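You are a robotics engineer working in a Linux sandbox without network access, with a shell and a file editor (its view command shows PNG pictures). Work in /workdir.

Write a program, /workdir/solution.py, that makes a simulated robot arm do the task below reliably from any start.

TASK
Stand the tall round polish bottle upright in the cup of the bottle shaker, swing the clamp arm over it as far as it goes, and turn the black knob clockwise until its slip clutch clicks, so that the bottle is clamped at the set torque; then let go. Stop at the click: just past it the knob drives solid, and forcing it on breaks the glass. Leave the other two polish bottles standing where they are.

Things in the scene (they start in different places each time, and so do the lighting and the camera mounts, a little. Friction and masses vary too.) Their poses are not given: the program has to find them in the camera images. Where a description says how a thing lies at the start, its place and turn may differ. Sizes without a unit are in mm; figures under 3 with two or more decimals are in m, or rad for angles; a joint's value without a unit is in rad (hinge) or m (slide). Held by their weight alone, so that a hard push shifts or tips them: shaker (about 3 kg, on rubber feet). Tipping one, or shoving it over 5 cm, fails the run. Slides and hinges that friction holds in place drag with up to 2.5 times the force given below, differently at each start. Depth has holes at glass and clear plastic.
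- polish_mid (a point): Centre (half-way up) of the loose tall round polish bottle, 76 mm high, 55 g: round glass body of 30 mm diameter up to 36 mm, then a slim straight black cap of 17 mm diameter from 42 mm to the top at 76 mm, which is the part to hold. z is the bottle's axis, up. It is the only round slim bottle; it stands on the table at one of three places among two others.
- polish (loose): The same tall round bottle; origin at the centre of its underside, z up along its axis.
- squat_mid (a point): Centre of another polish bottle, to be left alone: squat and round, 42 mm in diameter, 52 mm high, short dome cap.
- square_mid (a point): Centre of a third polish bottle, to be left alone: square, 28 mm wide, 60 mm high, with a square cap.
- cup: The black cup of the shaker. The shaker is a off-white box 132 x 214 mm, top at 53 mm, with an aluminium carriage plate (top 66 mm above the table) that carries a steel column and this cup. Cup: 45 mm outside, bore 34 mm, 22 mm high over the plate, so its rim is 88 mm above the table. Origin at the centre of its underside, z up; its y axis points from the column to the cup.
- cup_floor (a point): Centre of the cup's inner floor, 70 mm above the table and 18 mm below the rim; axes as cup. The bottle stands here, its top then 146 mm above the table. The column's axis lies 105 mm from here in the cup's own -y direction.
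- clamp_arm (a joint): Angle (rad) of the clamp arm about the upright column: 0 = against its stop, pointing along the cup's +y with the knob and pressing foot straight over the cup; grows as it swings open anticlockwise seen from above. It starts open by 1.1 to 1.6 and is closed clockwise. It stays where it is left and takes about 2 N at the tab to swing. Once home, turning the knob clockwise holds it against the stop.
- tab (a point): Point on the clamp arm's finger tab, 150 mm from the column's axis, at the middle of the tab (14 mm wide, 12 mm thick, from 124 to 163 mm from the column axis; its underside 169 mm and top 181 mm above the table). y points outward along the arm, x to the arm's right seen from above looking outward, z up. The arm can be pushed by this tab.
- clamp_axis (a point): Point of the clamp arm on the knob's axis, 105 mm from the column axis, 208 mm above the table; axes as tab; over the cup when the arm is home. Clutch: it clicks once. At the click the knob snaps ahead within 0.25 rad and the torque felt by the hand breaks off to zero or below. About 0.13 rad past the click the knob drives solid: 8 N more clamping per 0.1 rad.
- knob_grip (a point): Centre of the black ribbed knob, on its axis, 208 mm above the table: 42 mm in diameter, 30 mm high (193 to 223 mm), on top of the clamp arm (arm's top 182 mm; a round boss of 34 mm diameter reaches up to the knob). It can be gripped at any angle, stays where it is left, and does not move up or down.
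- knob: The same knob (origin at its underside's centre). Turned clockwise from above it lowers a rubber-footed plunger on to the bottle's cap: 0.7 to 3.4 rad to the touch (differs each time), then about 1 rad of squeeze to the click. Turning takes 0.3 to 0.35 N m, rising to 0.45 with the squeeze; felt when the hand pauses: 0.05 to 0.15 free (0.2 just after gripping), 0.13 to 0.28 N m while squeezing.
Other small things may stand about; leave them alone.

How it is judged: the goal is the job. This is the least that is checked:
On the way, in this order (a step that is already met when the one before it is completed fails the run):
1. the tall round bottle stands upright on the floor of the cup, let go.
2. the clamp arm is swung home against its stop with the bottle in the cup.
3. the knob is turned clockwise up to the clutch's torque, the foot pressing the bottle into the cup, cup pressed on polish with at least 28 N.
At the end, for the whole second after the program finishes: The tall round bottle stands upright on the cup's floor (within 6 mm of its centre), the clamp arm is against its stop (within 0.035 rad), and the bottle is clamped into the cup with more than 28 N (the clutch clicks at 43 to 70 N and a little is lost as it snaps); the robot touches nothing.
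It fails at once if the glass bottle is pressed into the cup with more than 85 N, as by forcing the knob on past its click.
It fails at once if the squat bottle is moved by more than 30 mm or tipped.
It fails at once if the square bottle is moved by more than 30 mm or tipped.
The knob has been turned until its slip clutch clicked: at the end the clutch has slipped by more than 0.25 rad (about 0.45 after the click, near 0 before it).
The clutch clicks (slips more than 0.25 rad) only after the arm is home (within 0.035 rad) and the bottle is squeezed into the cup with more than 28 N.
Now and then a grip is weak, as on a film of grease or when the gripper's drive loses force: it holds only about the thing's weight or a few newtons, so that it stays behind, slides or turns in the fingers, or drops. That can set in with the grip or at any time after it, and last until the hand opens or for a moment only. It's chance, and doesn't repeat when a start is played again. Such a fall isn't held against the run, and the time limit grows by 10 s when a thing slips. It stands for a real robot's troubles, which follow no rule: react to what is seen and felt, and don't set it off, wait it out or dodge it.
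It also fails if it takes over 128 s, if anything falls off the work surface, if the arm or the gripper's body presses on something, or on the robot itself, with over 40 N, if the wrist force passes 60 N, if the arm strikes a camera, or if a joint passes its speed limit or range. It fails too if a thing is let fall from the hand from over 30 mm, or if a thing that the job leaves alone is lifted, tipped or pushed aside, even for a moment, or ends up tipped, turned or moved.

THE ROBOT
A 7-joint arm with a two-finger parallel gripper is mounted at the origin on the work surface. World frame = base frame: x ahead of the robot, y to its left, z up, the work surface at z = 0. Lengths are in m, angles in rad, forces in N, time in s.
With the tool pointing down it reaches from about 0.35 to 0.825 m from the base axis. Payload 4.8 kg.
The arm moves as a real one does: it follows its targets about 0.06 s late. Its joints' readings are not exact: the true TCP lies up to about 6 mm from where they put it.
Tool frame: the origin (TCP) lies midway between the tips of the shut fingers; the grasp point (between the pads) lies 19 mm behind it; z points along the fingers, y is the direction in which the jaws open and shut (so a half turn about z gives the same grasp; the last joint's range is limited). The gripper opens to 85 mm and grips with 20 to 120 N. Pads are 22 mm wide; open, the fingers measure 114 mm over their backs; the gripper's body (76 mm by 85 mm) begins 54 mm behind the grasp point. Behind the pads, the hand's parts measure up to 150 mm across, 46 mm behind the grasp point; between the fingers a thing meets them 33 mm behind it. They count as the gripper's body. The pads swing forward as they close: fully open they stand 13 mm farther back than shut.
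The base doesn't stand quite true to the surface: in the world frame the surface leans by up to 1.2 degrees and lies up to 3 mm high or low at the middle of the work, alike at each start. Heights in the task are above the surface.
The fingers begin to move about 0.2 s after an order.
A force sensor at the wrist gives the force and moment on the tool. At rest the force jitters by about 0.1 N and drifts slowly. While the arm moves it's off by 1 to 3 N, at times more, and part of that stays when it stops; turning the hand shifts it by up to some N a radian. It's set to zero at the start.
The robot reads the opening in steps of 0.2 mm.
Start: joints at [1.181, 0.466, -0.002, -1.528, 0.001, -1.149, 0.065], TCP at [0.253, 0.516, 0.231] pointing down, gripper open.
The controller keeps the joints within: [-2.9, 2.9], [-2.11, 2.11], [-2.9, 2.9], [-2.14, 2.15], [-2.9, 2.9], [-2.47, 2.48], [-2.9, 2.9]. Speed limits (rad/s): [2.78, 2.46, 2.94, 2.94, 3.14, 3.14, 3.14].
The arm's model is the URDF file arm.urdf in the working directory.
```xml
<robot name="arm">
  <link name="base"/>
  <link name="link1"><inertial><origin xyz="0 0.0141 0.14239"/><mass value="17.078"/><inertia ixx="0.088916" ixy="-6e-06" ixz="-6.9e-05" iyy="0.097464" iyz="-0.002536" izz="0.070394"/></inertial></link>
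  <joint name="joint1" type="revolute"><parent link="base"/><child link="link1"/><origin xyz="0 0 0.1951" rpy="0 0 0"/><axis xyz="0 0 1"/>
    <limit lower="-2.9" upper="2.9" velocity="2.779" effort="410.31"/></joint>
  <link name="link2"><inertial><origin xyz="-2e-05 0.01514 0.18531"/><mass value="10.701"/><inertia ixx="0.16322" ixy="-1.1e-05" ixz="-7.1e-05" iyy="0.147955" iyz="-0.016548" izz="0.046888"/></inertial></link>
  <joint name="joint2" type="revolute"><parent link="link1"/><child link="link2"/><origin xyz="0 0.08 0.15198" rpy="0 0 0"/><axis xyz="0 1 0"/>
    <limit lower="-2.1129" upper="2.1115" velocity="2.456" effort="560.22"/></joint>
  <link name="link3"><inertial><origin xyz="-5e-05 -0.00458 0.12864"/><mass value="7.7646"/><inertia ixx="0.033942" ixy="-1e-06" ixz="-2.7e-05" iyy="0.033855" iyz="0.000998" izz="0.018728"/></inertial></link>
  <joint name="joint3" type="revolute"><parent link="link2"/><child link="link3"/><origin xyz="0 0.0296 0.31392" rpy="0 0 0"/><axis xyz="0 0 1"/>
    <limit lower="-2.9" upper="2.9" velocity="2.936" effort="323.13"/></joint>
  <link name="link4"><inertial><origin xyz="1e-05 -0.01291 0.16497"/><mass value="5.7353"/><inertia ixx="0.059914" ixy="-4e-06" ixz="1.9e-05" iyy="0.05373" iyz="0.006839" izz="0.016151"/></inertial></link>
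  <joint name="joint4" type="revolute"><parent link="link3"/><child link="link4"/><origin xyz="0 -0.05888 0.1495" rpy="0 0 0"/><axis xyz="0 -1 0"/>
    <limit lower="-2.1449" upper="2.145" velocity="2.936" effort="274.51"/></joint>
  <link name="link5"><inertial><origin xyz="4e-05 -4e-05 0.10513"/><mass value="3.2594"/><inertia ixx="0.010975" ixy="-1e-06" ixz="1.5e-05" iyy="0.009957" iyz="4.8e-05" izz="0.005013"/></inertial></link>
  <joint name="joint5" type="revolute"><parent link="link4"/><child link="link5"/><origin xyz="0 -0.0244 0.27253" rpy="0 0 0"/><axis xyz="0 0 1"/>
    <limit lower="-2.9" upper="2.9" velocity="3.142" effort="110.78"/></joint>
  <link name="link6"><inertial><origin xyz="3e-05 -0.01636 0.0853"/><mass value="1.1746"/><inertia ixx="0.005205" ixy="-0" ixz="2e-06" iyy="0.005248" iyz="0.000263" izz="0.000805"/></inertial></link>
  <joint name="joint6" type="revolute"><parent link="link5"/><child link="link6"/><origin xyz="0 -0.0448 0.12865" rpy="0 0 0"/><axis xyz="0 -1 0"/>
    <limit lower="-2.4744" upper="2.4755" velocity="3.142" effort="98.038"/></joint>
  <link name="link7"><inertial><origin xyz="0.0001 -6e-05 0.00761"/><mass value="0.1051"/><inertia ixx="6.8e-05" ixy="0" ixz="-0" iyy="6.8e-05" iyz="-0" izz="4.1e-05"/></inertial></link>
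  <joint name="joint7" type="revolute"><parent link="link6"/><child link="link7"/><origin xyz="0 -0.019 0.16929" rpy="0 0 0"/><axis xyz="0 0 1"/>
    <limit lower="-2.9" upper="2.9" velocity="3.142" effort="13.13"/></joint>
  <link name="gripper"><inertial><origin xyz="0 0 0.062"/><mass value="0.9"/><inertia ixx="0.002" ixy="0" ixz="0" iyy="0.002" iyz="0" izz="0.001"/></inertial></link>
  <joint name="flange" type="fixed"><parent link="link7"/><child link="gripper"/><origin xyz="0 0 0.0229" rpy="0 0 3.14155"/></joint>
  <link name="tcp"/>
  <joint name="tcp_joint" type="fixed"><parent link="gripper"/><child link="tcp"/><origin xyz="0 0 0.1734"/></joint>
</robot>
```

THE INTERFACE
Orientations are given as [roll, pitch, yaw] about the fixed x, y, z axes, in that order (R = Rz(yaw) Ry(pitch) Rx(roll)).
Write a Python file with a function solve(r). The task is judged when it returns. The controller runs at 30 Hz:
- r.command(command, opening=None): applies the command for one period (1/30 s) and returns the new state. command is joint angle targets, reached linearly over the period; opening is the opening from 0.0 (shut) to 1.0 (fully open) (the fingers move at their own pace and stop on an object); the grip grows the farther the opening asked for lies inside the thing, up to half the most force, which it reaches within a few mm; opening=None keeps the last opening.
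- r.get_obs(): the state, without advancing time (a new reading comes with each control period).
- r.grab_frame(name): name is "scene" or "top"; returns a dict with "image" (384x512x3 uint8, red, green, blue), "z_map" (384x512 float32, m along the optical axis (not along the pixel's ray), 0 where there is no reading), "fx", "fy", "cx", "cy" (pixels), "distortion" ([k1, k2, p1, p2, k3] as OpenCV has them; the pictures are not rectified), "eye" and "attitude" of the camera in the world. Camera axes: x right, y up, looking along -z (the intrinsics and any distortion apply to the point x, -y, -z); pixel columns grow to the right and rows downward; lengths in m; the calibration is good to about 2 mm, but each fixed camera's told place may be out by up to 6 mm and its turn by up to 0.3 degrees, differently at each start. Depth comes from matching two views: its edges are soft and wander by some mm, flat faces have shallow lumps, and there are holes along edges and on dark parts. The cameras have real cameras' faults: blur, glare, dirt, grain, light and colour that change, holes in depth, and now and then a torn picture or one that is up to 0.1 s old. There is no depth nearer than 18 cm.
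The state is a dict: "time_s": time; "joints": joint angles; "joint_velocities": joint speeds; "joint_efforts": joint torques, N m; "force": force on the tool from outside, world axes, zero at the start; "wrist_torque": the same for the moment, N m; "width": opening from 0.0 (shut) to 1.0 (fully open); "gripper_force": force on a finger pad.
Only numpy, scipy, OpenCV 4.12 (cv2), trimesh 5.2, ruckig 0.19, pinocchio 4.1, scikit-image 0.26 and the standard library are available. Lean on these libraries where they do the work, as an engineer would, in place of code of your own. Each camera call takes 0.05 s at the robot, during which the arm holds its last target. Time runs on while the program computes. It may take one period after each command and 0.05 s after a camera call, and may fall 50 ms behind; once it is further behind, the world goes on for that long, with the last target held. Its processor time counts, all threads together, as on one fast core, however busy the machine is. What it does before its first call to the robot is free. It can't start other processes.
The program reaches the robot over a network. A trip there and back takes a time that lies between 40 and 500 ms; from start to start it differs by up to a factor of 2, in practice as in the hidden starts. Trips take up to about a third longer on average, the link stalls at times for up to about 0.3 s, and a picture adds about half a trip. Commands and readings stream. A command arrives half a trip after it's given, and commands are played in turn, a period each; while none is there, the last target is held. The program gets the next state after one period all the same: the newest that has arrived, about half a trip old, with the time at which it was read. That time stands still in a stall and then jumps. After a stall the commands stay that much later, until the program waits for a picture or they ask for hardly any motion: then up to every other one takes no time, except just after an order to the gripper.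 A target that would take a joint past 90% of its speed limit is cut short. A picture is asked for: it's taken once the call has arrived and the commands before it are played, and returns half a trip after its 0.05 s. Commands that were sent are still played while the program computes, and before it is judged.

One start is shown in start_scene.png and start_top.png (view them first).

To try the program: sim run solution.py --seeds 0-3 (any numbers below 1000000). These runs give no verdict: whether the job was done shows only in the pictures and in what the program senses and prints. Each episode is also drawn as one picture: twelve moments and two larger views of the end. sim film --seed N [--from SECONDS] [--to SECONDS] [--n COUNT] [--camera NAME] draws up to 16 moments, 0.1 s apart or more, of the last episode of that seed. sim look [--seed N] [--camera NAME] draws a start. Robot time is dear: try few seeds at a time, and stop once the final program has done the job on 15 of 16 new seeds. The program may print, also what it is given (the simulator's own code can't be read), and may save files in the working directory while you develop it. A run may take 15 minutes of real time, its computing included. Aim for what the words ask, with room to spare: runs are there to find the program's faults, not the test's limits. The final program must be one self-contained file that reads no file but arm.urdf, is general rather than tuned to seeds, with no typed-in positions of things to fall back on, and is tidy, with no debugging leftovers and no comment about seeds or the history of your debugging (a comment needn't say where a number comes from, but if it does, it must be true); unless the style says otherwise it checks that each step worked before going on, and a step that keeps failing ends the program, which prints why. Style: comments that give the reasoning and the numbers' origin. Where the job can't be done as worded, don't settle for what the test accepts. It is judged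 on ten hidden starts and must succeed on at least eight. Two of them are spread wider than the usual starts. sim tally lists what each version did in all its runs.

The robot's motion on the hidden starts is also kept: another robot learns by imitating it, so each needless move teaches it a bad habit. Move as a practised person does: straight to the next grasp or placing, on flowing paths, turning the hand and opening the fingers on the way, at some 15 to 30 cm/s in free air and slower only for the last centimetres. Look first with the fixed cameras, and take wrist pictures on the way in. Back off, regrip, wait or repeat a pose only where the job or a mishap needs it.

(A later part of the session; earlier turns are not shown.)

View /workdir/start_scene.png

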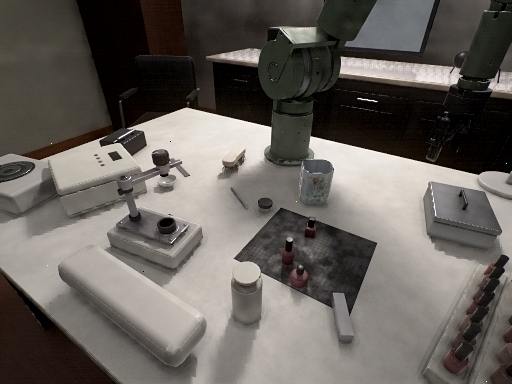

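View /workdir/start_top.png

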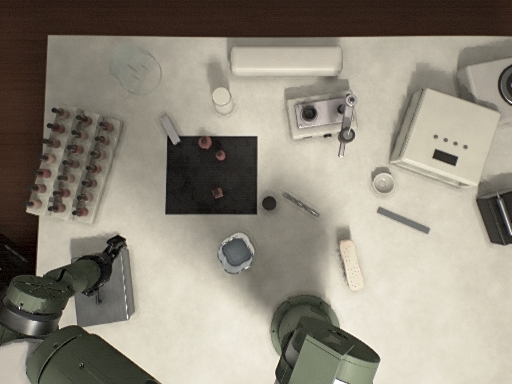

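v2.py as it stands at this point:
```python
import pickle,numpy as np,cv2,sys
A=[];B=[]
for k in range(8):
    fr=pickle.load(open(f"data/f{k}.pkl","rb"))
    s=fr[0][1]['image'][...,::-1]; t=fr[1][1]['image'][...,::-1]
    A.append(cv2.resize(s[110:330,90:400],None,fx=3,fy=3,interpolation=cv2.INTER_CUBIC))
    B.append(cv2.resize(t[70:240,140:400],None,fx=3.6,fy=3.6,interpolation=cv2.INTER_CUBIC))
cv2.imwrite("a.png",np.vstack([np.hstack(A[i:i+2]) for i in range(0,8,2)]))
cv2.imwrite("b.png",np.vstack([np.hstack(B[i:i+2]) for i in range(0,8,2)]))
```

```bash
cd /workdir; cat > per.py <<'E'
import itertools
import cv2
import numpy as np
from scipy import ndimage
from scipy.optimize import least_squares
from scipy.spatial import cKDTree
from scipy.spatial.transform import Rotation

UP = np.array([0.0, 0.0, 1.0])
PLATE_Z, FLOOR_Z, RIM_Z, CUP_R = 0.066, 0.070, 0.088, 0.0225
ARM_LEN, ARM_TOP = 0.105, 0.182
KNOB_LOW, KNOB_TOP, KNOB_R = 0.193, 0.223, 0.021
TABLE_SLOPE = (-0.008, -0.018)
TABLE_MID = np.array([0.55, 0.08, 0.0])
class Failure(Exception): pass
def tilt_between(a, b):
    return Rotation.align_vectors([b], [a])[0].as_matrix()
TABLE_R = tilt_between(UP, [-TABLE_SLOPE[0], -TABLE_SLOPE[1], 1.0])
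TABLE_P = TABLE_MID - TABLE_R @ TABLE_MID
def heading(a): return np.array([np.cos(a), np.sin(a)])
def bearing(v): return np.arctan2(v[1], v[0])
def wrap(a, period=2*np.pi): return (a + period / 2) % period - period / 2
def in_reach(p):
    d = np.hypot(p[..., 0], p[..., 1])
    return (d > 0.28) & (d < 0.86) & (p[..., 0] > 0.2)
SHARE={'scene':.5,'top':.5}; TILT=1.0
class Camera:
    def __init__(self, name, frame):
        self.name = name
        self.K = np.array([[frame["fx"], 0, frame["cx"]], [0, frame["fy"], frame["cy"]], [0, 0, 1.0]])
        self.dist = np.asarray(frame["distortion"], float)
        self.R = TABLE_R.T @ Rotation.from_euler("xyz", frame["attitude"]).as_matrix() @ np.diag([1.0, -1, -1])
        self.eye = TABLE_R.T @ (frame["eye"] - TABLE_P)
        rows, cols = frame["z_map"].shape
        self.rays = self.rays_of(np.dstack(np.meshgrid(np.arange(cols), np.arange(rows)))).astype(np.float32)
        self.depth_scale = 1.0
        self.load(frame)
        p = self.points[::3, ::3].reshape(-1, 3)
        p = p[in_reach(p) & (np.abs(p[:, 1]) < 0.5) & (np.abs(p[:, 2]) < 0.03)]
        A = np.c_[p[:, :2] - TABLE_MID[:2], np.ones(len(p))]
        keep = np.ones(len(p), bool)
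        for tol in (0.015, 0.008, 0.005, 0.004, 0.004):
            c = np.linalg.lstsq(A[keep], p[keep, 2], rcond=None)[0]
            keep = np.abs(A @ c - p[:, 2]) < tol
        level = tilt_between([-c[0]*TILT, -c[1]*TILT, 1.0], UP)
        self.R = level @ self.R
        seen = -(level @ (TABLE_MID + c[2] * UP - self.eye))[2]
        self.c=c; self.gap=seen - self.eye[2]
        self.eye[2] += SHARE[name] * (seen - self.eye[2])
        self.depth_scale = self.eye[2] / seen
        self.load(frame)

    def load(self, frame):
        z = np.where(frame["z_map"] > 0, frame["z_map"] * self.depth_scale, np.nan).astype(np.float32)
        self.points = self.eye.astype(np.float32) + cv2.transform(self.rays, self.R) * z[..., None]
        self.depth = z
        self.height = self.points[..., 2]
        rgb = frame["image"].astype(np.float32)
        table = rgb[::4, ::4][(np.abs(self.height[::4, ::4]) < 0.01) & in_reach(self.points[::4, ::4])]
        rgb *= 200 / np.percentile(table, 60, axis=0)
        self.grey = rgb @ np.float32([0.3, 0.5, 0.2])
        self.red = rgb @ np.float32([1.0, -0.7, -0.3])

    def rays_of(self, px):
        px = np.asarray(px, float)
        n = cv2.undistortPoints(px.reshape(-1, 1, 2), self.K, self.dist).reshape(px.shape)
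        return np.concatenate([n, np.ones_like(n[..., :1])], -1)

    def project(self, p):
        local = (np.asarray(p, float) - self.eye) @ self.R
        px = cv2.projectPoints(local.reshape(-1, 3), np.zeros(3), np.zeros(3), self.K, self.dist)[0]
        return px.reshape(local.shape[:-1] + (2,))

    def locate(self, px, z):
        ray = self.R @ self.rays_of(px)
        return (self.eye + ray * (z - self.eye[2]) / ray[2])[:2]

def solid(profile, sides=24, turn=0.0):
    a = turn + 2 * np.pi * np.arange(sides) / sides
    return np.concatenate([np.c_[r * np.cos(a), r * np.sin(a), np.full(sides, z)] for r, z in profile])

TALL = (solid([(0.015, 0), (0.015, 0.036), (0.009, 0.042)]), solid([(0.0085, 0.042), (0.0085, 0.076)]))
SQUAT = (solid([(0.021, 0), (0.021, 0.026), (0.012, 0.033)]), solid([(0.0085, 0.033), (0.0085, 0.048), (0.004, 0.052)]))
SQUARE = [(solid([(0.0198, 0), (0.0198, 0.034)], 4, t), solid([(0.0135, 0.036), (0.0135, 0.060)], 4, t))
          for t in np.arange(5) * np.pi / 10]
ZOOM = 4
def match_bottle(cam, model, base, reach):
    body, cap = (cam.project(part + base) for part in model)
    anchor = cam.project(base + 0.02 * UP)
    centre = np.round(anchor).astype(int)
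    half = int(np.ceil(0.036 * cam.K[0, 0] / ((base - cam.eye) @ cam.R[:, 2])))
    side = (2 * half + 1) * ZOOM
    mask = np.zeros((side, side), np.uint8)
    for px, value in ((body, 255), (cap, 0)):
        hull = cv2.convexHull(np.round(((px - centre + half + 0.5) * ZOOM - 0.5) * 16).astype(np.int32))
        cv2.fillConvexPoly(mask, hull, value, cv2.LINE_8, 4)
    mask = cv2.GaussianBlur(mask.astype(np.float32), (0, 0), 0.8 * ZOOM)
    patch = cv2.getRectSubPix(cam.red, (2 * (half + reach) + 1,) * 2, tuple(centre.astype(float)))
    patch = cv2.resize(patch, None, fx=ZOOM, fy=ZOOM, interpolation=cv2.INTER_CUBIC)
    score = cv2.matchTemplate(patch, mask, cv2.TM_CCOEFF_NORMED)
    score = cv2.resize(score, None, fx=ZOOM, fy=ZOOM, interpolation=cv2.INTER_CUBIC)
    _, best, _, at = cv2.minMaxLoc(score)
    shift = ((np.array(at) + 0.5) / ZOOM - 0.5) / ZOOM - reach
    return cam.locate(anchor + shift, base[2] + 0.02), best

def red_spots(cam):
    blob = cv2.GaussianBlur(cam.red, (0, 0), 2.5) - cv2.GaussianBlur(cam.red, (0, 0), 7)
    peaks = (blob == cv2.dilate(blob, np.ones((11, 11)))) & (blob > 2.5)
    spots = []
    for v, u in zip(*np.nonzero(peaks)):
        xy = cam.locate((u, v), 0.025)
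        if in_reach(xy):
            spots.append((blob[v, u], xy))
    return spots

def heights_near(cam, xy, inner, outer):
    u, v = np.round(cam.project([*xy, 0.03])).astype(int)
    p = cam.points[max(v - 45, 0):max(v + 45, 0), max(u - 45, 0):max(u + 45, 0)].reshape(-1, 3)
    d = np.hypot(p[:, 0] - xy[0], p[:, 1] - xy[1])
    return p[(d >= inner) & (d < outer), 2]

def outline_fit(cam, shape, xy):
    xy = np.array(xy, float)
    for reach in (4.0, 2.5, 2.0):
        px = cam.project(shape + [*xy, 0])
        a = np.linspace(0, 2 * np.pi, 72, endpoint=False)
        hull = cv2.convexHull(px.astype(np.float32))[:, 0]
        hull = np.vstack([hull, hull[:1]])
        along = np.r_[0, np.cumsum(np.linalg.norm(np.diff(hull, axis=0), axis=1))]
        s = np.linspace(0, along[-1], 64, endpoint=False)
        edge = np.c_[np.interp(s, along, hull[:, 0]), np.interp(s, along, hull[:, 1])]
        t = np.roll(edge, -1, 0) - np.roll(edge, 1, 0)
        normal = np.c_[t[:, 1], -t[:, 0]] / np.linalg.norm(t, axis=1)[:, None]
        steps = np.arange(-reach - 1, reach + 1.01, 0.1)
        at = edge[:, None] + normal[:, None] * steps[:, None]
        lum = ndimage.map_coordinates(np.log(cam.grey + 30), [at[..., 1], at[..., 0]], order=1, mode="nearest")
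        rise = ndimage.gaussian_filter1d(lum, 5, axis=1, order=1)[:, 10:-10]
        offset, weight = steps[10:-10][rise.argmax(1)], np.clip(rise.max(1), 0, None)
        weight = np.minimum(weight / (np.median(weight) + 1e-9), 1.0)
        A = np.c_[normal, np.ones(len(normal))]
        fit = least_squares(lambda x: np.r_[weight * (A @ x - offset), x[2]], np.zeros(3), loss="cauchy", f_scale=0.4)
        z = shape[:, 2].mean()
        xy = cam.locate(cam.project([*xy, z]) + fit.x[:2], z)
    return xy, np.mean((np.abs(A @ fit.x - offset) < 0.7) & (weight > 0.4)), fit.x[2]
CUP = solid([(CUP_R, PLATE_Z + 0.003), (CUP_R, RIM_Z)], 48)
KNOB = solid([(KNOB_R, KNOB_LOW), (KNOB_R, KNOB_TOP-0.002)], 48)

def rough_shaker(cams):
    p = np.concatenate([c.points[(c.height > 0.04) & (c.height < 0.30)] for c in cams])
    p = p[in_reach(p)]
    def layer(lo, hi): return p[(p[:, 2] > lo) & (p[:, 2] < hi), :2]
    high = layer(KNOB_LOW + 0.008, KNOB_TOP + 0.012)
    arm, above, plate = (cKDTree(layer(*z)) for z in ((0.160, 0.198), (0.245, 0.30), (0.055, 0.095)))
    def count(tree, at, r): return tree.query_ball_point(at, r, return_length=True)
    tree = cKDTree(high)
    n = count(tree, high, 0.025) * (count(above, high, 0.07) < 20)
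    knob = high[n.argmax()]
    for _ in range(3):
        knob = high[tree.query_ball_point(knob, 0.032)].mean(0)
    angles = np.arange(0, 2 * np.pi, 0.04)
    spokes = knob + heading(angles).T[:, None] * np.linspace(0.04, 0.115, 6)[:, None]
    column = knob + ARM_LEN * heading(angles[np.sqrt(count(arm, spokes, 0.014)).sum(1).argmax()])
    top = cams[1]
    dark = cv2.GaussianBlur(top.grey, (0, 0), 9) - cv2.GaussianBlur(top.grey, (0, 0), 4)
    opens, radii = np.meshgrid(np.arange(0.7, 2.1, 0.02), ARM_LEN + np.arange(-0.016, 0.017, 0.002))
    spots = column + heading(bearing(knob - column) - opens.ravel()).T * radii.reshape(-1, 1)
    px = top.project(np.c_[spots, np.full(len(spots), 0.08)])
    score = ndimage.map_coordinates(dark, px.T[::-1], order=1) * (count(plate, spots, 0.015) > 15)
    return knob, column, spots[score.argmax()]
E
cat > t1.py <<'E'
import pickle,time,per
from per import *
np.set_printoptions(precision=1,suppress=True,linewidth=200)
for k in range(8):
    fr=pickle.load(open(f"data/f{k}.pkl","rb"))
    t=time.time();cams=[Camera(*x) for x in fr[:2]]; t1=time.time()
    kn,col,cup=rough_shaker(cams); t2=time.time()
    print(k,'t',round(t1-t,2),round(t2-t1,2),'gap',[round(c.gap*1000,1) for c in cams],'rough',kn*1e3,col*1e3,cup*1e3)
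    for nm,sh,g in(('cup',CUP,cup),('knob',KNOB,kn)):
        r=[outline_fit(c,sh,g) for c in cams]
        print('  ',nm,r[0][0]*1e3,'top-scene',(r[1][0]-r[0][0])*1e3,[(round(x[1],2),round(x[2],2)) for x in r])
    sp=sorted(red_spots(cams[1])+red_spots(cams[0]),key=lambda s:-s[0]); seen=[]
    for s,xy in sp:
        if any(np.linalg.norm(xy-o)<.025 for o in seen): continue
        seen.append(xy)
        ring=heights_near(cams[1],xy,.032,.045); 
        if len(ring)==0 or np.percentile(ring,40)>.008: continue
        b=np.r_[xy,0]; out=[]
        for c in cams:
            res=[match_bottle(c,TALL,b,5),match_bottle(c,SQUAT,b,5),max((match_bottle(c,m,b,5) for m in SQUARE),key=lambda x:x[1])]
            out.append(res)
        j=np.argmax([out[0][i][1]+out[1][i][1] for i in range(3)])
        hs=[np.sort(np.r_[np.zeros(5),heights_near(c,out[i][j][0],0,.016)])[-4]*1e3 for i,c in enumerate(cams)]
        print('   spot',round(s,1),xy*1e3,j,np.array([[x[1]*100 for x in o] for o in out]).ravel(),'d',(out[1][j][0]-out[0][j][0])*1e3,np.array(hs))
E
python t1.py
```

```text
0 t 0.1 0.02 gap [np.float64(-5.3), np.float64(-1.9)] rough [ 524.9 -135.6] [ 623.  -172.9] [654.1 -76.8]
   cup [647.6 -78.1] top-scene [5.6 1.9] [(np.float64(0.92), np.float64(-0.39)), (np.float64(0.81), np.float64(-0.43))]
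   knob [ 515.2 -147. ] top-scene [9.  7.7] [(np.float64(0.89), np.float64(-0.09)), (np.float64(0.89), np.float64(-0.43))]
   spot 21.2 [470.4 370.7] 1 [86.1 90.9 92.9 80.8 95.4 81.8] d [12.9  5.7] [50.  47.6]
   spot 19.2 [525.5 192.7] 0 [93.6 86.2 89.9 60.  46.6 53.3] d [12.2  8.2] [73.6 67.9]
   spot 13.7 [423.5 240.1] 0 [89.5 79.7 89.4 59.5 50.9 55.3] d [5.8 4.9] [57.2 52.2]
   spot 10.1 [325.6 696.1] 2 [51.3 40.3 46.  20.7 28.4 27.3] d [3.2 3. ] [33.9  5.9]
   spot 6.6 [289.7 584.3] 2 [23.8 24.7 30.5 69.3 69.2 67.9] d [13.  -4.4] [1.2 0. ]
   spot 4.8 [601.  362.5] 1 [36.8 38.  35.8 36.9 49.5 37.1] d [0.9 0.9] [2.5 3.2]
   spot 4.3 [598. 419.] 1 [22.5 32.4 28.3 49.3 56.4 47.4] d [-3.3  1.5] [4.5 5.4]
   spot 3.3 [354.1 655.7] 2 [18.1 25.3 23.7 27.7 21.3 28.8] d [ 6.4 13.3] [ 2.8 26.4]
   spot 3.2 [ 441.8 -563.6] 2 [81.2 75.8 81.8 15.2 19.5 20.1] d [-2.7 41.4] [79.8 65.5]
   spot 2.8 [332.6 267.7] 1 [45.3 50.1 48.1 21.5 28.5 21.5] d [32.3  0.3] [4.  1.2]
   spot 2.8 [200.7 279.7] 1 [34.  30.7 29.8 15.8 20.3 15.8] d [-11.7  11.4] [1.7 6. ]
   spot 2.7 [261.7 526.3] 0 [53.5 49.6 54.  45.5 44.9 41.6] d [8.7 0.7] [3.4 7.8]
   spot 2.6 [414.7 637.3] 2 [11.8 22.  17.1 34.  22.  37.6] d [-11.9  17.6] [ 3.5 26.9]
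1 t 0.06 0.02 gap [np.float64(-2.1), np.float64(6.4)] rough [ 556.8 -108. ] [ 661.7 -112.6] [629.2 -17. ]
   cup [635.6 -17.3] top-scene [-5.7  0.2] [(np.float64(0.75), np.float64(-0.21)), (np.float64(0.97), np.float64(-0.7))]
   knob [ 557.  -116.4] top-scene [-5.8  3.6] [(np.float64(0.91), np.float64(-0.25)), (np.float64(0.8), np.float64(-0.32))]
   spot 15.4 [443.  250.9] 1 [84.3 90.5 93.9 76.5 92.7 80.3] d [-1.1  7.8] [50.2 39.1]
   spot 15.1 [416.4 242.2] 1 [83.9 91.7 94.1 78.9 93.3 81.5] d [-2.5  8.1] [50.2 39.1]
   spot 13.1 [332.6 694. ] 0 [56.9 48.2 55.4 45.6 43.2 43.8] d [26.5 15.5] [56.7 81.8]
   spot 12.6 [608.7 275.1] 2 [91.5 81.7 92.4 77.7 75.9 83. ] d [-1.4  7.6] [62.9 58.2]
   spot 12.3 [492.4 374.1] 0 [95.2 83.9 91.8 89.  72.  82.6] d [-1.6 10.1] [74.2 60.4]
   spot 11.5 [276.4 581.5] 1 [24.6 40.4 33.5 70.3 75.4 66.5] d [-26.9   3.1] [1.5 0. ]
   spot 10.6 [579.6 273. ] 2 [91.3 88.4 95.8 94.5 79.1 93. ] d [-3.   9.4] [62.9 58.2]
   spot 7.4 [369.1 111.4] 1 [ 5.   0.8  6.4 70.6 83.7 70.4] d [-11.8 -24.5] [30.2 35.1]
   spot 6.9 [ 262.9 -118.7] 0 [57.1 44.8 53.8 66.6 73.8 66.6] d [19.8 26.5] [55.3 58.7]
   spot 6.3 [367.4 429.3] 1 [21.8 18.4 22.8 55.4 61.6 53.3] d [ 35.8 -11.8] [2.1 8.4]
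   spot 6.3 [ 239.  -155.5] 1 [66.4 74.9 74.1 44.  54.  45.7] d [40.  27.6] [46.9 55.8]
   spot 5.5 [592.4 434.3] 1 [-7.7  3.8 -0.1 52.9 56.  48.1] d [-23.8  -4.8] [3.6 9.9]
   spot 5.3 [367.2 172.3] 1 [25.4 27.4 28.2 52.5 60.9 52.8] d [40.6  3.7] [4.7 0.6]
   spot 5.0 [228.  670.7] 1 [ 7.5 27.9 18.7 52.2 51.7 51.8] d [-40.2  12.9] [25.4  0. ]
   spot 4.1 [507.6 433.9] 2 [-2.9  6.3  5.  49.5 47.  52.5] d [-10.5   1.6] [7.1 7.2]
   spot 3.9 [363.4 280.8] 1 [23.6 19.7 22.8 38.5 45.7 37.1] d [34.  17.7] [0.6 5.9]
   spot 3.8 [364.8 334.8] 1 [23.9 21.4 24.4 37.6 47.9 36.6] d [ 35.9 -10.7] [2.7 5.3]
   spot 3.7 [232.2 613.4] 1 [-7.8  8.4  2.3 33.7 40.9 34.7] d [-38.8  25.8] [70.2  0. ]
   spot 3.5 [475.4 433.6] 2 [-0.1 -0.9  2.4 46.3 44.5 50.6] d [28.  19.5] [1.4 5.2]
2 t 0.06 0.02 gap [np.float64(3.1), np.float64(-6.0)] rough [469.2 -73.3] [ 565.8 -114.5] [593.8 -21.7]
   cup [589.1 -17.1] top-scene [ 2.3 -9.5] [(np.float64(0.95), np.float64(-0.43)), (np.float64(0.75), np.float64(-0.83))]
   knob [465.2 -79. ] top-scene [ 3.7 -2.7] [(np.float64(0.95), np.float64(-0.18)), (np.float64(0.77), np.float64(-0.43))]
   spot 17.6 [413.6 336.3] 0 [81.3 81.  83.1 83.5 83.6 81.7] d [ 2.9 -2.3] [57.9 53.1]
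   spot 17.1 [445.7 203.7] 1 [81.2 85.8 84.5 76.6 94.9 80.3] d [6.9 0.8] [51.2 49.7]
   spot 15.3 [595.  378.6] 0 [81.9 77.9 78.7 91.1 77.4 86.3] d [7.3 2.6] [74.3 63.8]
   spot 10.7 [617.6 422.2] 2 [25.7 17.5 23.3 19.2 26.  28.3] d [11.1  6.9] [25.3 26.2]
   spot 10.6 [332.8 697. ] 2 [53.1 42.3 49.9  3.2 11.2  7.6] d [28.7 -2.2] [ 0.  61.4]
   spot 10.2 [614.8 181.3] 2 [50.5 53.1 53.4 20.  12.6 26.3] d [14.2  0.3] [1.9 6. ]
   spot 10.2 [390.5  49.4] 2 [85.5 91.9 91.9 40.6 43.7 47.7] d [17.7 12.9] [28.8 32. ]
   spot 9.7 [403.5 440.5] 1 [63.8 71.7 67.  33.1 31.5 33.4] d [22. -4.] [ 1.9 10.1]
   spot 8.8 [562.8 445. ] 0 [34.  14.7 24.4 20.  24.3 27.1] d [ -1.5 -13.6] [11.7  7.7]
   spot 7.1 [ 270.2 -126.5] 1 [72.6 71.3 73.4 67.2 71.1 65. ] d [25.7 12.7] [54.  59.1]
   spot 6.4 [656.4 445.1] 2 [46.3 41.1 48.1 29.8 31.9 33.8] d [  6.7 -17.4] [27.6  1.9]
   spot 5.1 [617.7 263.2] 2 [34.2 31.9 36.9  3.1  0.5  9.3] d [21.4  5.2] [2.7 9.9]
   spot 5.0 [727.7 251.3] 2 [43.2 46.1 48.5 22.1 28.7 31.1] d [ 5.1 31.8] [ 29.1 121.3]
   spot 4.9 [618.1 319.9] 2 [31.9 30.8 36.8 16.7 12.9 20.9] d [19.1 -4.9] [1.9 6.3]
   spot 4.4 [ 200.4 -343.7] 1 [68.1 80.4 77.3 20.4 29.3 27.7] d [17.  14.5] [0.  4.8]
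   spot 4.3 [281.  564.5] 2 [18.3 18.7 26.1 49.6 37.5 57.1] d [24.1  1.5] [72.8  0. ]
   spot 4.2 [250.7 544.8] 0 [52.8 44.8 53.3 16.  10.1 12.9] d [38.5 20.5] [64.6 38.5]
   spot 3.8 [ 449.3 -558.5] 2 [87.1 83.  88.7 37.8 34.  36.5] d [29.6 25.3] [74.9 10.4]
   spot 3.4 [376.9 652.2] 0 [43.9 41.7 39.8 29.3 23.6 27.8] d [-15.4   5.2] [2.9 9.1]
   spot 3.1 [400.9 255.3] 1 [31.1 39.9 38.3 22.9 22.4 23.5] d [10.2 12. ] [0.9 3.8]
   spot 3.1 [ 387.5 -538.6] 0 [31.3 17.3 24.9 52.6 51.8 59. ] d [39.6 35.5] [85.8 79.7]
   spot 3.0 [509.4 618.4] 0 [23.9 11.8 18.7 36.8 31.8 36.9] d [-29.1   5.1] [ 6.3 16.6]
   spot 2.8 [ 301.5 -245.5] 2 [59.7 49.5 60.  19.1 15.9 20. ] d [ 5.5 14.8] [6.7 0. ]
   spot 2.8 [ 433.4 -656. ] 2 [18.9 36.6 33.6 57.9 44.8 52. ] d [-18.9 -79.7] [0. 0.]
   spot 2.8 [204.9 276.2] 1 [33.4 30.9 30.7 18.4 24.3 20.8] d [36.1 16.4] [0.7 6.4]
   spot 2.8 [263.1 155.4] 1 [55.1 63.  59.7 23.4 27.6 23. ] d [26.5 17.2] [1.7 6.9]
   spot 2.8 [461.4 630.7] 0 [24.5 12.7 18.9 27.1 15.6 26.4] d [-25.4   3.3] [6.7 4. ]
   spot 2.7 [808.8 193.1] 2 [-22.1 -13.3 -13.1  53.3  40.   51.6] d [  9.  -19.4] [85.5 89.9]
   spot 2.7 [574.2  64.7] 2 [51.9 53.1 55.7 14.9 20.3 22.2] d [-8.5 -3.2] [53.1 60.5]
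   spot 2.6 [598.3 219.2] 2 [38.6 44.1 40.4 32.6 27.  33.1] d [15.4  7.8] [1.  4.9]
   spot 2.6 [285.3 168.2] 1 [45.6 45.4 45.6 21.4 25.  19.4] d [18.4  6.5] [2.1 6.2]
   spot 2.6 [670.3  14.3] 2 [57.5 49.3 55.1 43.2 33.7 45.7] d [13.9  3.1] [53.8 44.4]
   spot 2.6 [447.2  13.7] 2 [45.3 42.6 49.1 37.8 32.6 36.1] d [ 5.1 -1. ] [5.8 7.2]
3 t 0.06 0.02 gap [np.float64(1.2), np.float64(-0.1)] rough [555.7 -37.9] [652.3 -79.1] [645.5  21.6]
   cup [644.4  26.8] top-scene [-2.3 -6.5] [(np.float64(0.84), np.float64(-0.18)), (np.float64(0.61), np.float64(-0.24))]
   knob [549.2 -43.2] top-scene [ 1.7 -3. ] [(np.float64(0.95), np.float64(-0.13)), (np.float64(0.73), np.float64(-0.6))]
   spot 22.8 [349.2 402.5] 0 [86.1 73.1 82.9 67.4 45.1 61.3] d [4.7 2.6] [74.7 68.2]
   spot 18.7 [478.7 231.3] 1 [87.9 91.4 92.7 68.5 86.6 71. ] d [ 3.3 -0.3] [48.9 44.7]
   spot 17.7 [568.5 295.3] 0 [78.9 81.6 82.3 81.6 77.2 77.9] d [-0.8 -3.6] [60.1 52.7]
   spot 17.1 [600.2 444.7] 0 [40.  22.8 31.  50.2 44.4 53.8] d [-2.8 -2.8] [13.2  3.6]
   spot 13.8 [620.8 401.2] 0 [34.4 18.6 31.8 29.1 24.6 29. ] d [-6.1 -8.3] [12.   5.9]
   spot 13.2 [ 453.6 -553.9] 2 [91.  90.5 94.5 32.5 21.5 33. ] d [30.3  9.6] [77.1 11.6]
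   spot 11.7 [325.4 700.8] 2 [54.6 45.3 52.5 29.4 32.8 38.1] d [2.  7.9] [26.9  6. ]
   spot 11.2 [434.1  31. ] 1 [79.6 86.2 87.2 70.4 85.1 70.2] d [14.8  9. ] [28.6 36.9]
   spot 11.1 [619.9 178.1] 2 [48.4 47.9 51.6 48.7 41.2 48.9] d [ 4.7 -7. ] [2.7 2.7]
   spot 11.0 [405.6 441.8] 0 [56.2 53.1 51.9 39.5 40.4 43.7] d [ 5.3 -2.7] [4.7 6.2]
   spot 10.8 [667.3 440.5] 2 [49.5 44.2 55.  39.8 39.6 36.5] d [10.4 -2.4] [27.4 21.3]
   spot 10.0 [621.3 317. ] 0 [25.9 21.2 26.1 32.1 25.2 31.7] d [ 0.9 14.7] [3.7 6.3]
   spot 9.2 [585.8 389.2] 2 [52.6 56.9 53.3 48.5 41.7 50.6] d [-7.6 13.5] [13.2 22. ]
   spot 8.9 [578.2 431. ] 0 [56.9 47.1 51.3 49.7 43.5 53.6] d [14.8  2.3] [6.1 3.6]
   spot 8.8 [370.2 165.7] 1 [41.6 52.7 48.8 49.7 58.6 50.4] d [-13.3  -5.5] [2.2 4.8]
   spot 8.5 [476.3 443.7] 2 [45.2 39.8 41.5 40.  39.9 44.3] d [13.6  4.7] [3.6 6.6]
   spot 8.2 [268.5 571.2] 2 [39.4 39.2 43.5 74.  71.7 76.2] d [12.9 14.7] [73.3  0. ]
   spot 8.1 [802.  192.4] 1 [-4.  -2.4 -4.6 56.6 57.  57.6] d [  2.3 -23.3] [82.7 82. ]
   spot 8.0 [620.6 351.7] 2 [32.2 27.8 34.9 30.3 23.6 29.6] d [  2.6 -21. ] [2.9 6.3]
   spot 7.7 [620.4 229.3] 2 [25.8 14.7 22.3 20.6  9.5 25. ] d [-5.7 -3. ] [3.9 8.8]
   spot 7.4 [686.5 314.2] 1 [ 9.1 17.6 14.4 36.1 50.6 41.7] d [ -9.5 -31.8] [125.3 126.2]
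   spot 7.3 [374.3 432.2] 2 [39.6 45.8 43.5 41.9 35.5 47.3] d [-17.1   8.6] [4.4 8. ]
   spot 7.2 [594.3 164.6] 1 [49.1 51.6 52.5 50.1 61.  48.2] d [-5.8 -9. ] [2.7 2.3]
   spot 7.0 [407.5 180. ] 1 [44.3 53.  49.4 37.6 44.2 38.7] d [-4.1 -7.4] [2.2 4. ]
   spot 6.7 [ 258.3 -139.7] 1 [77.5 78.8 79.9 62.5 67.2 62.8] d [18.8 13.6] [54.7 62. ]
   spot 6.7 [499.8 434.4] 1 [45.3 41.8 41.8 41.4 45.1 44.8] d [-13.4  -6.5] [2.5 5.7]
   spot 6.6 [ 547.6 -261.9] 2 [58.8 64.2 64.7 20.8 21.7 27. ] d [ -1.8 -14.7] [ 92.1 107.1]
   spot 6.6 [ 379.4 -540.6] 2 [55.8 56.6 57.2 45.6 47.5 53.4] d [35.8 25. ] [87.9 91.4]
   spot 6.4 [729. 291.] 2 [44.6 33.1 38.  26.6 27.5 33.7] d [-18.4  -6.8] [124.8 128.7]
   spot 6.3 [706.1 265.7] 1 [51.4 49.5 48.1 32.9 48.6 35.3] d [-2.5 17.2] [ 96.3 125.6]
   spot 6.0 [428.7 431.4] 0 [56.2 53.3 51.6 39.3 41.6 42.9] d [ 5.6 -2.4] [4.7 6.2]
   spot 5.7 [671.1 247.9] 1 [57.7 60.3 54.2 26.6 33.9 24.4] d [ 2.5 22. ] [11.7 18.9]
   spot 5.4 [803.4 116.9] 0 [16.5  1.3 10.  41.6 44.9 45.1] d [19.9 -9.9] [10.4 83.6]
   spot 5.3 [738.9 330.7] 0 [35.3 31.3 41.1 -1.9 -9.  -7.8] d [19.9 31.3] [124.1  26.5]
   spot 4.7 [563.5 605.5] 2 [31.5 19.  29.7 37.4 26.2 44.3] d [-5.3  7.9] [ 2.6 30.9]
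   spot 4.5 [509.1 162.6] 1 [31.2 34.5 34.3 38.1 44.3 38.8] d [10.1  0.6] [1.3 6. ]
   spot 4.4 [714.5  89.1] 2 [51.4 57.5 59.  27.6 29.1 28.3] d [-1.9 19.4] [54.2 17.8]
   spot 4.2 [400.5 295.9] 1 [39.4 48.9 47.  14.5 24.5 17.3] d [ -9.6 -16. ] [1.2 2. ]
   spot 4.2 [528.1 610.6] 2 [31.2 23.  32.1 40.9 34.3 46.9] d [-2.1  7.6] [ 2.6 31.5]
   spot 4.1 [400.6 325.8] 1 [40.3 50.3 48.6 15.  22.6 13.9] d [-9.  10.4] [1.  2.1]
   spot 4.1 [450.5 628.5] 2 [41.5 32.6 36.9 44.3 32.4 49.4] d [13.2  6. ] [ 2.7 30.5]
   spot 4.0 [367.3 297.6] 1 [36.5 47.3 45.4 39.6 47.  39.2] d [-17.3  -7.8] [1.6 2.8]
   spot 4.0 [368.2 252.6] 1 [26.6 41.5 39.7 37.8 41.5 37.3] d [-15.    1.7] [1.2 9.1]
   spot 4.0 [ 677.4 -285.8] 1 [43.2 55.6 54.2 15.5 20.5 13.5] d [-24.7  -0.6] [2.  5.5]
   spot 3.9 [801.4  34.9] 0 [20.3  1.9 13.7 44.2 45.8 46.3] d [ 23.4 -14.9] [35.2 88.7]
   spot 3.9 [ 708.5 -296.2] 1 [42.3 56.5 55.1 20.1 27.1 18.5] d [  8.2 -11.5] [2.  4.2]
   spot 3.9 [247.1 155.4] 1 [40.  42.1 39.4 22.6 26.4 21.5] d [ 6.7 10.1] [2.7 4.9]
   spot 3.9 [567.3  46.7] 1 [28.  36.1 37.2 49.9 49.1 47.8] d [-10.7 -40.8] [51.5 51.9]
   spot 3.8 [786.6 137.2] 2 [39.5 38.2 42.6 43.1 46.4 44. ] d [32.4 17. ] [10.2 81. ]
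   spot 3.6 [477.6 626.9] 0 [39.1 22.8 32.9 35.8 24.  39.3] d [-26.4  11.3] [ 3.6 24.4]
   spot 3.4 [ 623.5 -125.6] 2 [63.  56.4 65.9 28.1 31.9 25.3] d [17.2  1.7] [ 0. 37.]
   spot 3.2 [369.7 336.2] 1 [37.5 46.6 45.5 32.  43.  33.5] d [-17.5  -6.5] [2.6 1.6]
   spot 3.1 [799.4 225.7] 2 [32.  34.6 35.9 41.2 41.5 44. ] d [  3.9 -19.1] [83.7 87. ]
   spot 3.1 [785.  -10.1] 0 [41.9 33.9 40.1 39.7 45.8 36.6] d [28.6 20. ] [13.9 80.4]
   spot 3.0 [451.4 -54.4] 2 [42.9 45.9 49.  36.4 29.8 37.2] d [ 3.7 18.9] [ 5.5 12.7]
   spot 3.0 [224.1 652.1] 2 [31.7 38.4 35.8 40.6 34.6 46.1] d [-11.4  20.8] [74.2  0. ]
   spot 2.9 [786.1 -87.5] 2 [34.5 29.6 36.7 41.3 48.1 41.8] d [29.6 13.5] [11.7 81.4]
   spot 2.9 [233.5 282.1] 1 [32.5 31.9 31.  18.8 20.1 18.2] d [15.5 13. ] [ 1.2 11.4]
   spot 2.8 [769.2 316.4] 0 [ 3.3 -1.1 -2.7 32.8 35.8 33.4] d [25.9  0.5] [2.8 8.8]
   spot 2.8 [ 318.4 -273.8] 1 [51.7 58.1 55.4 20.  28.2 19.8] d [ 6.1 12.8] [0.  2.8]
   spot 2.7 [ 786.4 -138.5] 1 [49.6 47.4 50.7 33.7 42.2 34.3] d [28.6 20.1] [5.6 5.8]
   spot 2.5 [373.9 646. ] 2 [40.7 38.  41.5 39.2 28.8 45.3] d [10.2  2.7] [0.3 9.1]
   spot 2.5 [799.2 -52.9] 0 [25.5 10.4 21.1 43.9 49.8 44.8] d [24.5  3.5] [13.2 82.4]
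4 t 0.06 0.02 gap [np.float64(0.1), np.float64(12.6)] rough [491.2  43.5] [586.1  -1.5] [609.8  98.7]
   cup [608.3  98. ] top-scene [1.7 1.9] [(np.float64(0.83), np.float64(-0.56)), (np.float64(0.84), np.float64(-0.38))]
   knob [480.5  33.9] top-scene [7.  5.8] [(np.float64(0.97), np.float64(-0.1)), (np.float64(0.97), np.float64(-0.48))]
   spot 19.8 [281.8 588.5] 1 [40.9 46.4 44.7 62.7 65.9 57.5] d [ 1.1 -3.9] [0.9 0. ]
   spot 13.7 [592.8 403.7] 0 [95.5 82.5 91.3 86.4 76.6 79. ] d [8.1 4.2] [76.2 65.1]
   spot 12.2 [446.8 254. ] 2 [90.4 88.  93.8 88.8 88.2 87.8] d [5.6 6.5] [59.7 53.3]
   spot 12.0 [321.1 697.6] 2 [59.  43.7 56.5  3.5  4.6  6.2] d [ 4.6 -1.4] [55.3  6.3]
   spot 10.8 [369.7 430.5] 1 [54.2 61.1 58.4 56.1 63.1 55.8] d [-5.1 -5.4] [2.  2.6]
   spot 9.8 [ 228.6 -201.2] 1 [57.2 67.6 64.5  9.1 17.4 18.6] d [ 6.7 15.1] [ 0.  11.7]
   spot 9.6 [ 347.4 -324.5] 1 [27.7 40.3 34.6 63.9 58.2 58.2] d [-10.5 -44.2] [ 0.  11.6]
   spot 9.3 [437.3 353.3] 1 [84.9 93.3 92.4 75.7 91.8 76.4] d [9.  4.8] [49.8 51.3]
   spot 8.6 [ 446.7 -569.2] 2 [86.9 85.6 90.3 25.6 25.1 27.5] d [15.6 22.9] [73.4  8.2]
   spot 7.0 [ 368.1 -548.6] 2 [42.7 43.7 44.2 44.3 46.6 48.1] d [34.5 21.9] [86.8 91.3]
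   spot 6.9 [ 398.1 -542. ] 0 [42.4 35.5 41.1 54.8 50.  54.5] d [35.8 14.3] [82.7 89.7]
   spot 6.7 [ 397.4 -191. ] 2 [43.3 51.7 49.8 45.5 38.9 41.1] d [-24.8  -8.8] [ 0.  10.6]
   spot 6.6 [ 307.2 -564.9] 0 [51.2 51.6 50.5 39.5 32.7 37.2] d [10.5 26.9] [68.4 79.7]
   spot 6.6 [ 521.1 -192.9] 2 [53.4 64.9 67.3 45.2 41.4 45.6] d [13.6 -4.4] [13.5  6.4]
   spot 6.4 [ 282.6 -578.7] 1 [53.1 53.5 52.3 51.1 50.9 50.6] d [ 4.8 16.2] [68.4 78.7]
   spot 5.8 [ 451.8 -187.6] 1 [46.8 57.3 54.6 34.  39.3 31.2] d [33.9 -2.7] [ 0.  17.3]
   spot 5.7 [593.2 181.2] 1 [51.2 52.3 54.  48.5 51.  47.7] d [-5.3 25.8] [54.  12.1]
   spot 5.5 [ 283.  -625.1] 1 [51.4 51.9 50.8 35.9 43.5 36.2] d [44.5 61.4] [ 0.  64.2]
   spot 5.3 [ 594.3 -292.4] 2 [25.7 29.1 30.9 48.6 50.7 49.2] d [-9.  -3.8] [101.3 108.6]
   spot 4.9 [229.7 659.1] 1 [27.6 48.  40.7 49.8 49.  52.1] d [-39.2  24.5] [3.3 0. ]
   spot 4.9 [ 448.4 -214. ] 1 [39.  41.3 42.6 50.9 52.2 49.2] d [ 20.1 -21.6] [ 0.  21.7]
   spot 4.5 [ 552.1 -282. ] 1 [51.5 50.3 50.6 43.6 46.3 44.2] d [17.5  8.5] [106.9 113.4]
   spot 4.4 [ 669.7 -319.2] 1 [32.1 34.  35.3 48.9 52.2 47.7] d [24.3 -8.3] [108.5  99.8]
   spot 4.4 [651.9 -44.5] 2 [44.4 51.8 48.7 58.  55.9 59.7] d [ -2.8 -16.9] [0.1 8.8]
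   spot 4.1 [ 485.2 -384.8] 1 [50.3 58.3 54.  41.2 45.9 40.7] d [-10.5  -3.5] [ 89.2 104. ]
   spot 4.0 [ 488.6 -335.8] 1 [40.7 41.3 39.1 39.3 42.1 39.1] d [18.6 40.9] [  0.  105.3]
   spot 4.0 [ 398.1 -231.3] 1 [41.9 54.6 48.6 41.1 39.3 37.7] d [-38.7 -40.6] [0. 7.]
   spot 4.0 [796.1  -1.5] 2 [17.4 18.3 21.3 38.9 42.6 44.3] d [ -7.9 -10.9] [87.1 83.2]
   spot 4.0 [795.6 104.4] 2 [ 8.3  6.4 10.7 42.9 42.1 47.3] d [-5.4  5.2] [86.9 87.2]
   spot 3.7 [540.4 164. ] 1 [27.7 33.6 32.3 33.7 41.3 33.6] d [-28.3   9.9] [54.5  5.7]
   spot 3.7 [ 275.2 -135.2] 0 [25.8 18.9 25.4 50.6 55.5 45.2] d [17.9 39.4] [ 0.  59.2]
   spot 3.7 [547.8 -52.1] 1 [54.  52.2 54.7 21.7 29.  21.9] d [22.   3.4] [ 0.  26.5]
   spot 3.6 [771.4  16.6] 1 [50.9 57.5 57.1 28.7 40.3 29.4] d [ 33.2 -14.6] [ 1.6 68. ]
   spot 3.6 [ 446.3 -450.2] 1 [35.8 55.1 47.4 38.1 41.8 37. ] d [-23.2 -53.3] [  0. 104.]
   spot 3.5 [ 732.3 -342.6] 1 [34.8 38.5 38.9 45.4 51.6 45.2] d [-2.2  3.1] [106.6 110.9]
   spot 3.4 [ 360.3 -170.8] 1 [31.  44.5 43.  19.9 20.9 20.5] d [-4.1 42.9] [0.  1.4]
   spot 3.4 [ 450.  -483.8] 1 [ 4.9 27.4 17.6 44.7 50.7 43.2] d [-25.6 -56.3] [ 0.  92.1]
   spot 3.4 [796.1 -80.3] 2 [21.7 21.  23.8 39.6 41.2 42.3] d [-10.7   3.1] [85.4 84.3]
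   spot 3.3 [700.9 119.9] 1 [33.2 39.1 33.9 48.1 50.8 47.8] d [-1.2  4.4] [ 2.4 13.6]
   spot 3.2 [ 658.3 -285.4] 2 [31.7 32.4 37.2 11.1  9.   8.1] d [0.9 7.9] [102.9 102. ]
   spot 3.1 [ 320.6 -107.1] 0 [27.3 17.2 24.6  6.7 12.4  3.8] d [-14.2 -16.3] [0.  5.4]
   spot 3.0 [ 627.6 -277. ] 2 [29.8 32.7 34.2 18.8 14.6 15.2] d [-14.2  14.7] [105.6  97.9]
   spot 2.9 [437.2  81.6] 1 [36.4 35.9 36.3 52.1 70.3 56.2] d [-13.5  -4.6] [31.9 36. ]
   spot 2.9 [ 697.5 -299.4] 2 [28.8 30.9 32.7 15.  12.8 11.9] d [-13.9  16.5] [104.   66.5]
   spot 2.8 [309. 590.] 2 [40.1 34.4 41.8 28.  28.7 27.5] d [12.7  2.8] [ 2.5 18.4]
   spot 2.8 [617.8 174.7] 2 [50.  48.5 52.  47.7 39.6 48.8] d [ 1.8 16.6] [52.9 16.2]
   spot 2.8 [684.4 -24.6] 1 [44.2 53.  49.7 51.7 51.9 52.9] d [  2.2 -13.4] [0.1 8.1]
   spot 2.7 [ 727.3 -309.7] 0 [32.8 35.1 36.6  8.9  5.4  4. ] d [-11.4  18.7] [105.3   6.7]
   spot 2.6 [643.4 162.2] 2 [33.2 39.2 37.5 38.1 32.4 36. ] d [-3.3 18. ] [55.3 16.7]
5 t 0.06 0.02 gap [np.float64(-2.9), np.float64(10.1)] rough [509.6  53.8] [598.4  -2.2] [605.6  96.5]
   cup [611.2  98.2] top-scene [-5.5 -2.9] [(np.float64(0.86), np.float64(-0.53)), (np.float64(0.81), np.float64(-0.39))]
   knob [505.5  47.3] top-scene [-2.   2.3] [(np.float64(0.8), np.float64(-0.27)), (np.float64(0.86), np.float64(-0.43))]
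   spot 23.6 [587.6 306.9] 0 [75.2 57.4 70.9 80.  94.5 80.8] d [ 9.6 -6. ] [49.7 45.4]
   spot 16.3 [490.  328.6] 0 [78.7 63.9 75.2 92.2 83.2 90. ] d [-6.5  0.6] [58.5 60.8]
   spot 16.2 [429.1 295. ] 0 [90.7 82.6 89.  91.8 78.8 83. ] d [0.8 6. ] [60.1 64. ]
   spot 10.4 [327.8 697.3] 2 [43.3 38.  43.8  7.4 13.9 15.6] d [29.2 12.5] [28.8 60.2]
   spot 5.4 [594.5 417.2] 1 [20.3 22.4 19.9 51.7 55.7 48.8] d [1.6 4. ] [4.5 6.3]
   spot 5.4 [ 266.  -127.6] 1 [33.3 25.1 31.3 65.2 74.9 65.7] d [24.6 11.6] [55.8 59.9]
   spot 3.0 [280.4 566. ] 0 [34.4 19.5 30.9 53.7 49.5 55.1] d [25.4 -1.7] [72.6  0. ]
   spot 2.7 [281.7 528.9] 2 [37.8 22.4 35.2 14.2 24.  21. ] d [ 35.8 -16.4] [  2.1 377.5]
   spot 2.7 [271.5 377.4] 1 [61.1 70.6 69.3  8.1 12.1  6.6] d [31.   7.3] [0.5 2.1]
   spot 2.6 [455.3 631.5] 2 [ 9.7  9.7 11.3 30.4 22.5 36.6] d [0.7 8. ] [1.7 7.3]
   spot 2.5 [239.3 280.8] 0 [41.9 39.4 41.7 14.7 17.  12.9] d [31.6 18.7] [ 1.8 18.1]
6 t 0.06 0.02 gap [np.float64(-1.2), np.float64(-3.4)] rough [569.6 -83.3] [ 662.6 -132. ] [677.  -38.1]
   cup [679.1 -33.6] top-scene [-5.5 -3.7] [(np.float64(0.92), np.float64(-0.36)), (np.float64(0.73), np.float64(-0.48))]
   knob [566. -92.] top-scene [ 1.  -0.2] [(np.float64(0.89), np.float64(-0.13)), (np.float64(0.8), np.float64(-0.59))]
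   spot 23.8 [482.5 180.6] 0 [95.3 83.6 93.2 79.4 80.9 74.4] d [ 1.9 -1.7] [74.8 64.8]
   spot 23.1 [480.  363.2] 2 [94.8 83.2 95.1 87.2 81.1 87.6] d [ 2.  -2.4] [59.3 54.1]
   spot 22.2 [460.7 264.8] 1 [91.6 94.9 96.5 71.9 89.2 73.7] d [ 3.5 -2.9] [52.8 40.6]
   spot 13.4 [443.2 244.9] 1 [90.8 96.1 96.3 79.  96.  80.6] d [ 1.1 -2.9] [52.8 40.6]
   spot 4.6 [586.1 423.1] 1 [ -7.1 -12.5  -9.2  49.8  56.5  45.6] d [5.1 0.3] [2.3 4. ]
   spot 4.5 [265.8 564.6] 2 [27.6 30.2 30.3 60.3 55.  67.3] d [11.8 12.3] [71.1  0. ]
   spot 4.4 [518.3 422.9] 0 [ -1.3 -12.   -2.9  45.3  45.2  44.8] d [14.4  6. ] [ 2.6 10.6]
   spot 4.2 [586.9 163.3] 0 [23.9 18.3 20.3 54.7 57.4 51.2] d [-4.6 12.9] [ 2.2 10.2]
   spot 3.3 [378.8  75.2] 1 [24.4 27.9 31.7 64.7 84.4 67.8] d [17.6  7.3] [31.8 37.1]
   spot 2.9 [670.4 333.9] 1 [30.1 36.5 28.8 37.3 44.9 47.3] d [  9.  -20.2] [123. 126.]
   spot 2.9 [589.6 301.8] 0 [ 9.7  6.5  8.7 49.6 47.9 48.5] d [23.6  3.3] [11.8  8.8]
   spot 2.8 [360.7 159.8] 2 [29.4 24.9 28.9 46.8 50.6 49.8] d [-1.8 -0.1] [1.  6.2]
   spot 2.7 [360.3 426.6] 1 [ 4.1  5.1  9.8 43.7 52.7 43.9] d [-13.7  -4.7] [1.6 9.4]
7 t 0.06 0.02 gap [np.float64(1.7), np.float64(0.2)] rough [471.9 -23. ] [576.5 -31.7] [577.8  73.3]
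   cup [581.1  68.4] top-scene [-1.6  6.4] [(np.float64(0.95), np.float64(-0.29)), (np.float64(0.77), np.float64(-0.78))]
   knob [462.5 -37.3] top-scene [ 3.2 10.2] [(np.float64(0.97), np.float64(-0.06)), (np.float64(0.91), np.float64(-0.46))]
   spot 16.3 [545.9 346.4] 1 [84.1 94.7 94.  80.4 91.1 81.5] d [2.  5.9] [49.4 43.8]
   spot 14.9 [324.7 697.7] 2 [57.8 46.7 56.  28.3 34.9 35.7] d [32.7 10.9] [20.6 60.3]
   spot 14.6 [424.4 359. ] 0 [81.4 73.  77.5 90.9 75.8 84. ] d [3.3 8.1] [74.4 66.3]
   spot 11.2 [456.2 264.9] 2 [87.3 86.1 91.  84.3 79.  81.1] d [2.5 7.5] [58.4 53.1]
   spot 6.4 [ 239.2 -159. ] 1 [52.1 54.5 54.  43.5 47.3 44.6] d [35.5 26.1] [48.5 56.8]
   spot 5.9 [ 265.2 -124.6] 1 [47.1 39.9 44.5 58.4 67.7 59.9] d [15.8 22.3] [53.7 59. ]
   spot 4.2 [ 292.5 -572.6] 0 [58.  49.9 55.7 54.8 41.9 54.1] d [ 6.6 21.9] [71.1 77.5]
   spot 4.0 [278.4 263.6] 1 [42.1 50.7 48.8 33.4 36.5 34.4] d [-23.4  17.4] [0.9 6.8]
   spot 4.0 [ 426.5 -278.7] 1 [47.9 54.6 52.  40.7 43.2 44.2] d [ 2.1 23.8] [27.5 22.9]
   spot 3.8 [534.4 218.1] 2 [27.6 25.5 31.4 53.1 52.4 53.6] d [3.6 5.8] [3.9 2.2]
   spot 3.6 [ 201.9 -273.4] 2 [41.6 45.5 42.7 30.3 31.7 37.6] d [34.1  5.2] [0.  6.8]
   spot 3.5 [392.9 435.4] 1 [46.7 54.7 49.1 26.7 37.6 31.6] d [-16.1  -2.3] [2.5 6.6]
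   spot 3.4 [ 451.2 -553.2] 2 [60.2 64.  65.9 19.7 15.1 14.8] d [24.7 53.1] [75.9 24.3]
   spot 3.3 [ 365.3 -544.9] 2 [34.6 41.4 41.8 41.2 36.1 43.4] d [-8.2 -0.8] [69.3 80.1]
   spot 3.2 [509.7 434.1] 2 [28.8 19.3 28.  44.  36.  46.5] d [18.9 15.7] [4.  2.8]
   spot 3.1 [314.7 585.5] 2 [28.  18.1 29.4 13.3 16.9 16.2] d [ 5.3 -3.2] [0.  5.9]
   spot 3.1 [ 485.  -379.7] 2 [50.8 53.8 50.  10.2  7.2 13.9] d [ 6.4 16.9] [108.  113.1]
   spot 2.8 [ 343.3 -345.3] 1 [52.  58.5 59.3 13.2 19.8 15.8] d [21.8  1. ] [3.1 5. ]
   spot 2.8 [269.5 561.2] 2 [35.8 29.9 34.7 35.1 33.5 38.5] d [14.7  5.5] [73.7  6.7]
   spot 2.7 [271.5 722.8] 2 [37.  34.9 39.8 26.2 21.7 25. ] d [-10.7  27.4] [14.5  4.1]
   spot 2.6 [377.6 272.4] 1 [34.2 31.8 32.6 36.8 42.2 38.2] d [18.3 30.2] [2.  3.9]
   spot 2.6 [ 403.6 -263.3] 1 [36.2 43.5 41.  37.1 43.1 43. ] d [ 8.5 17.5] [27.5 22.9]
   spot 2.5 [331.2 264.7] 2 [49.4 60.8 56.5 26.9 26.  33.1] d [-1.2 12. ] [0.4 3.9]
```

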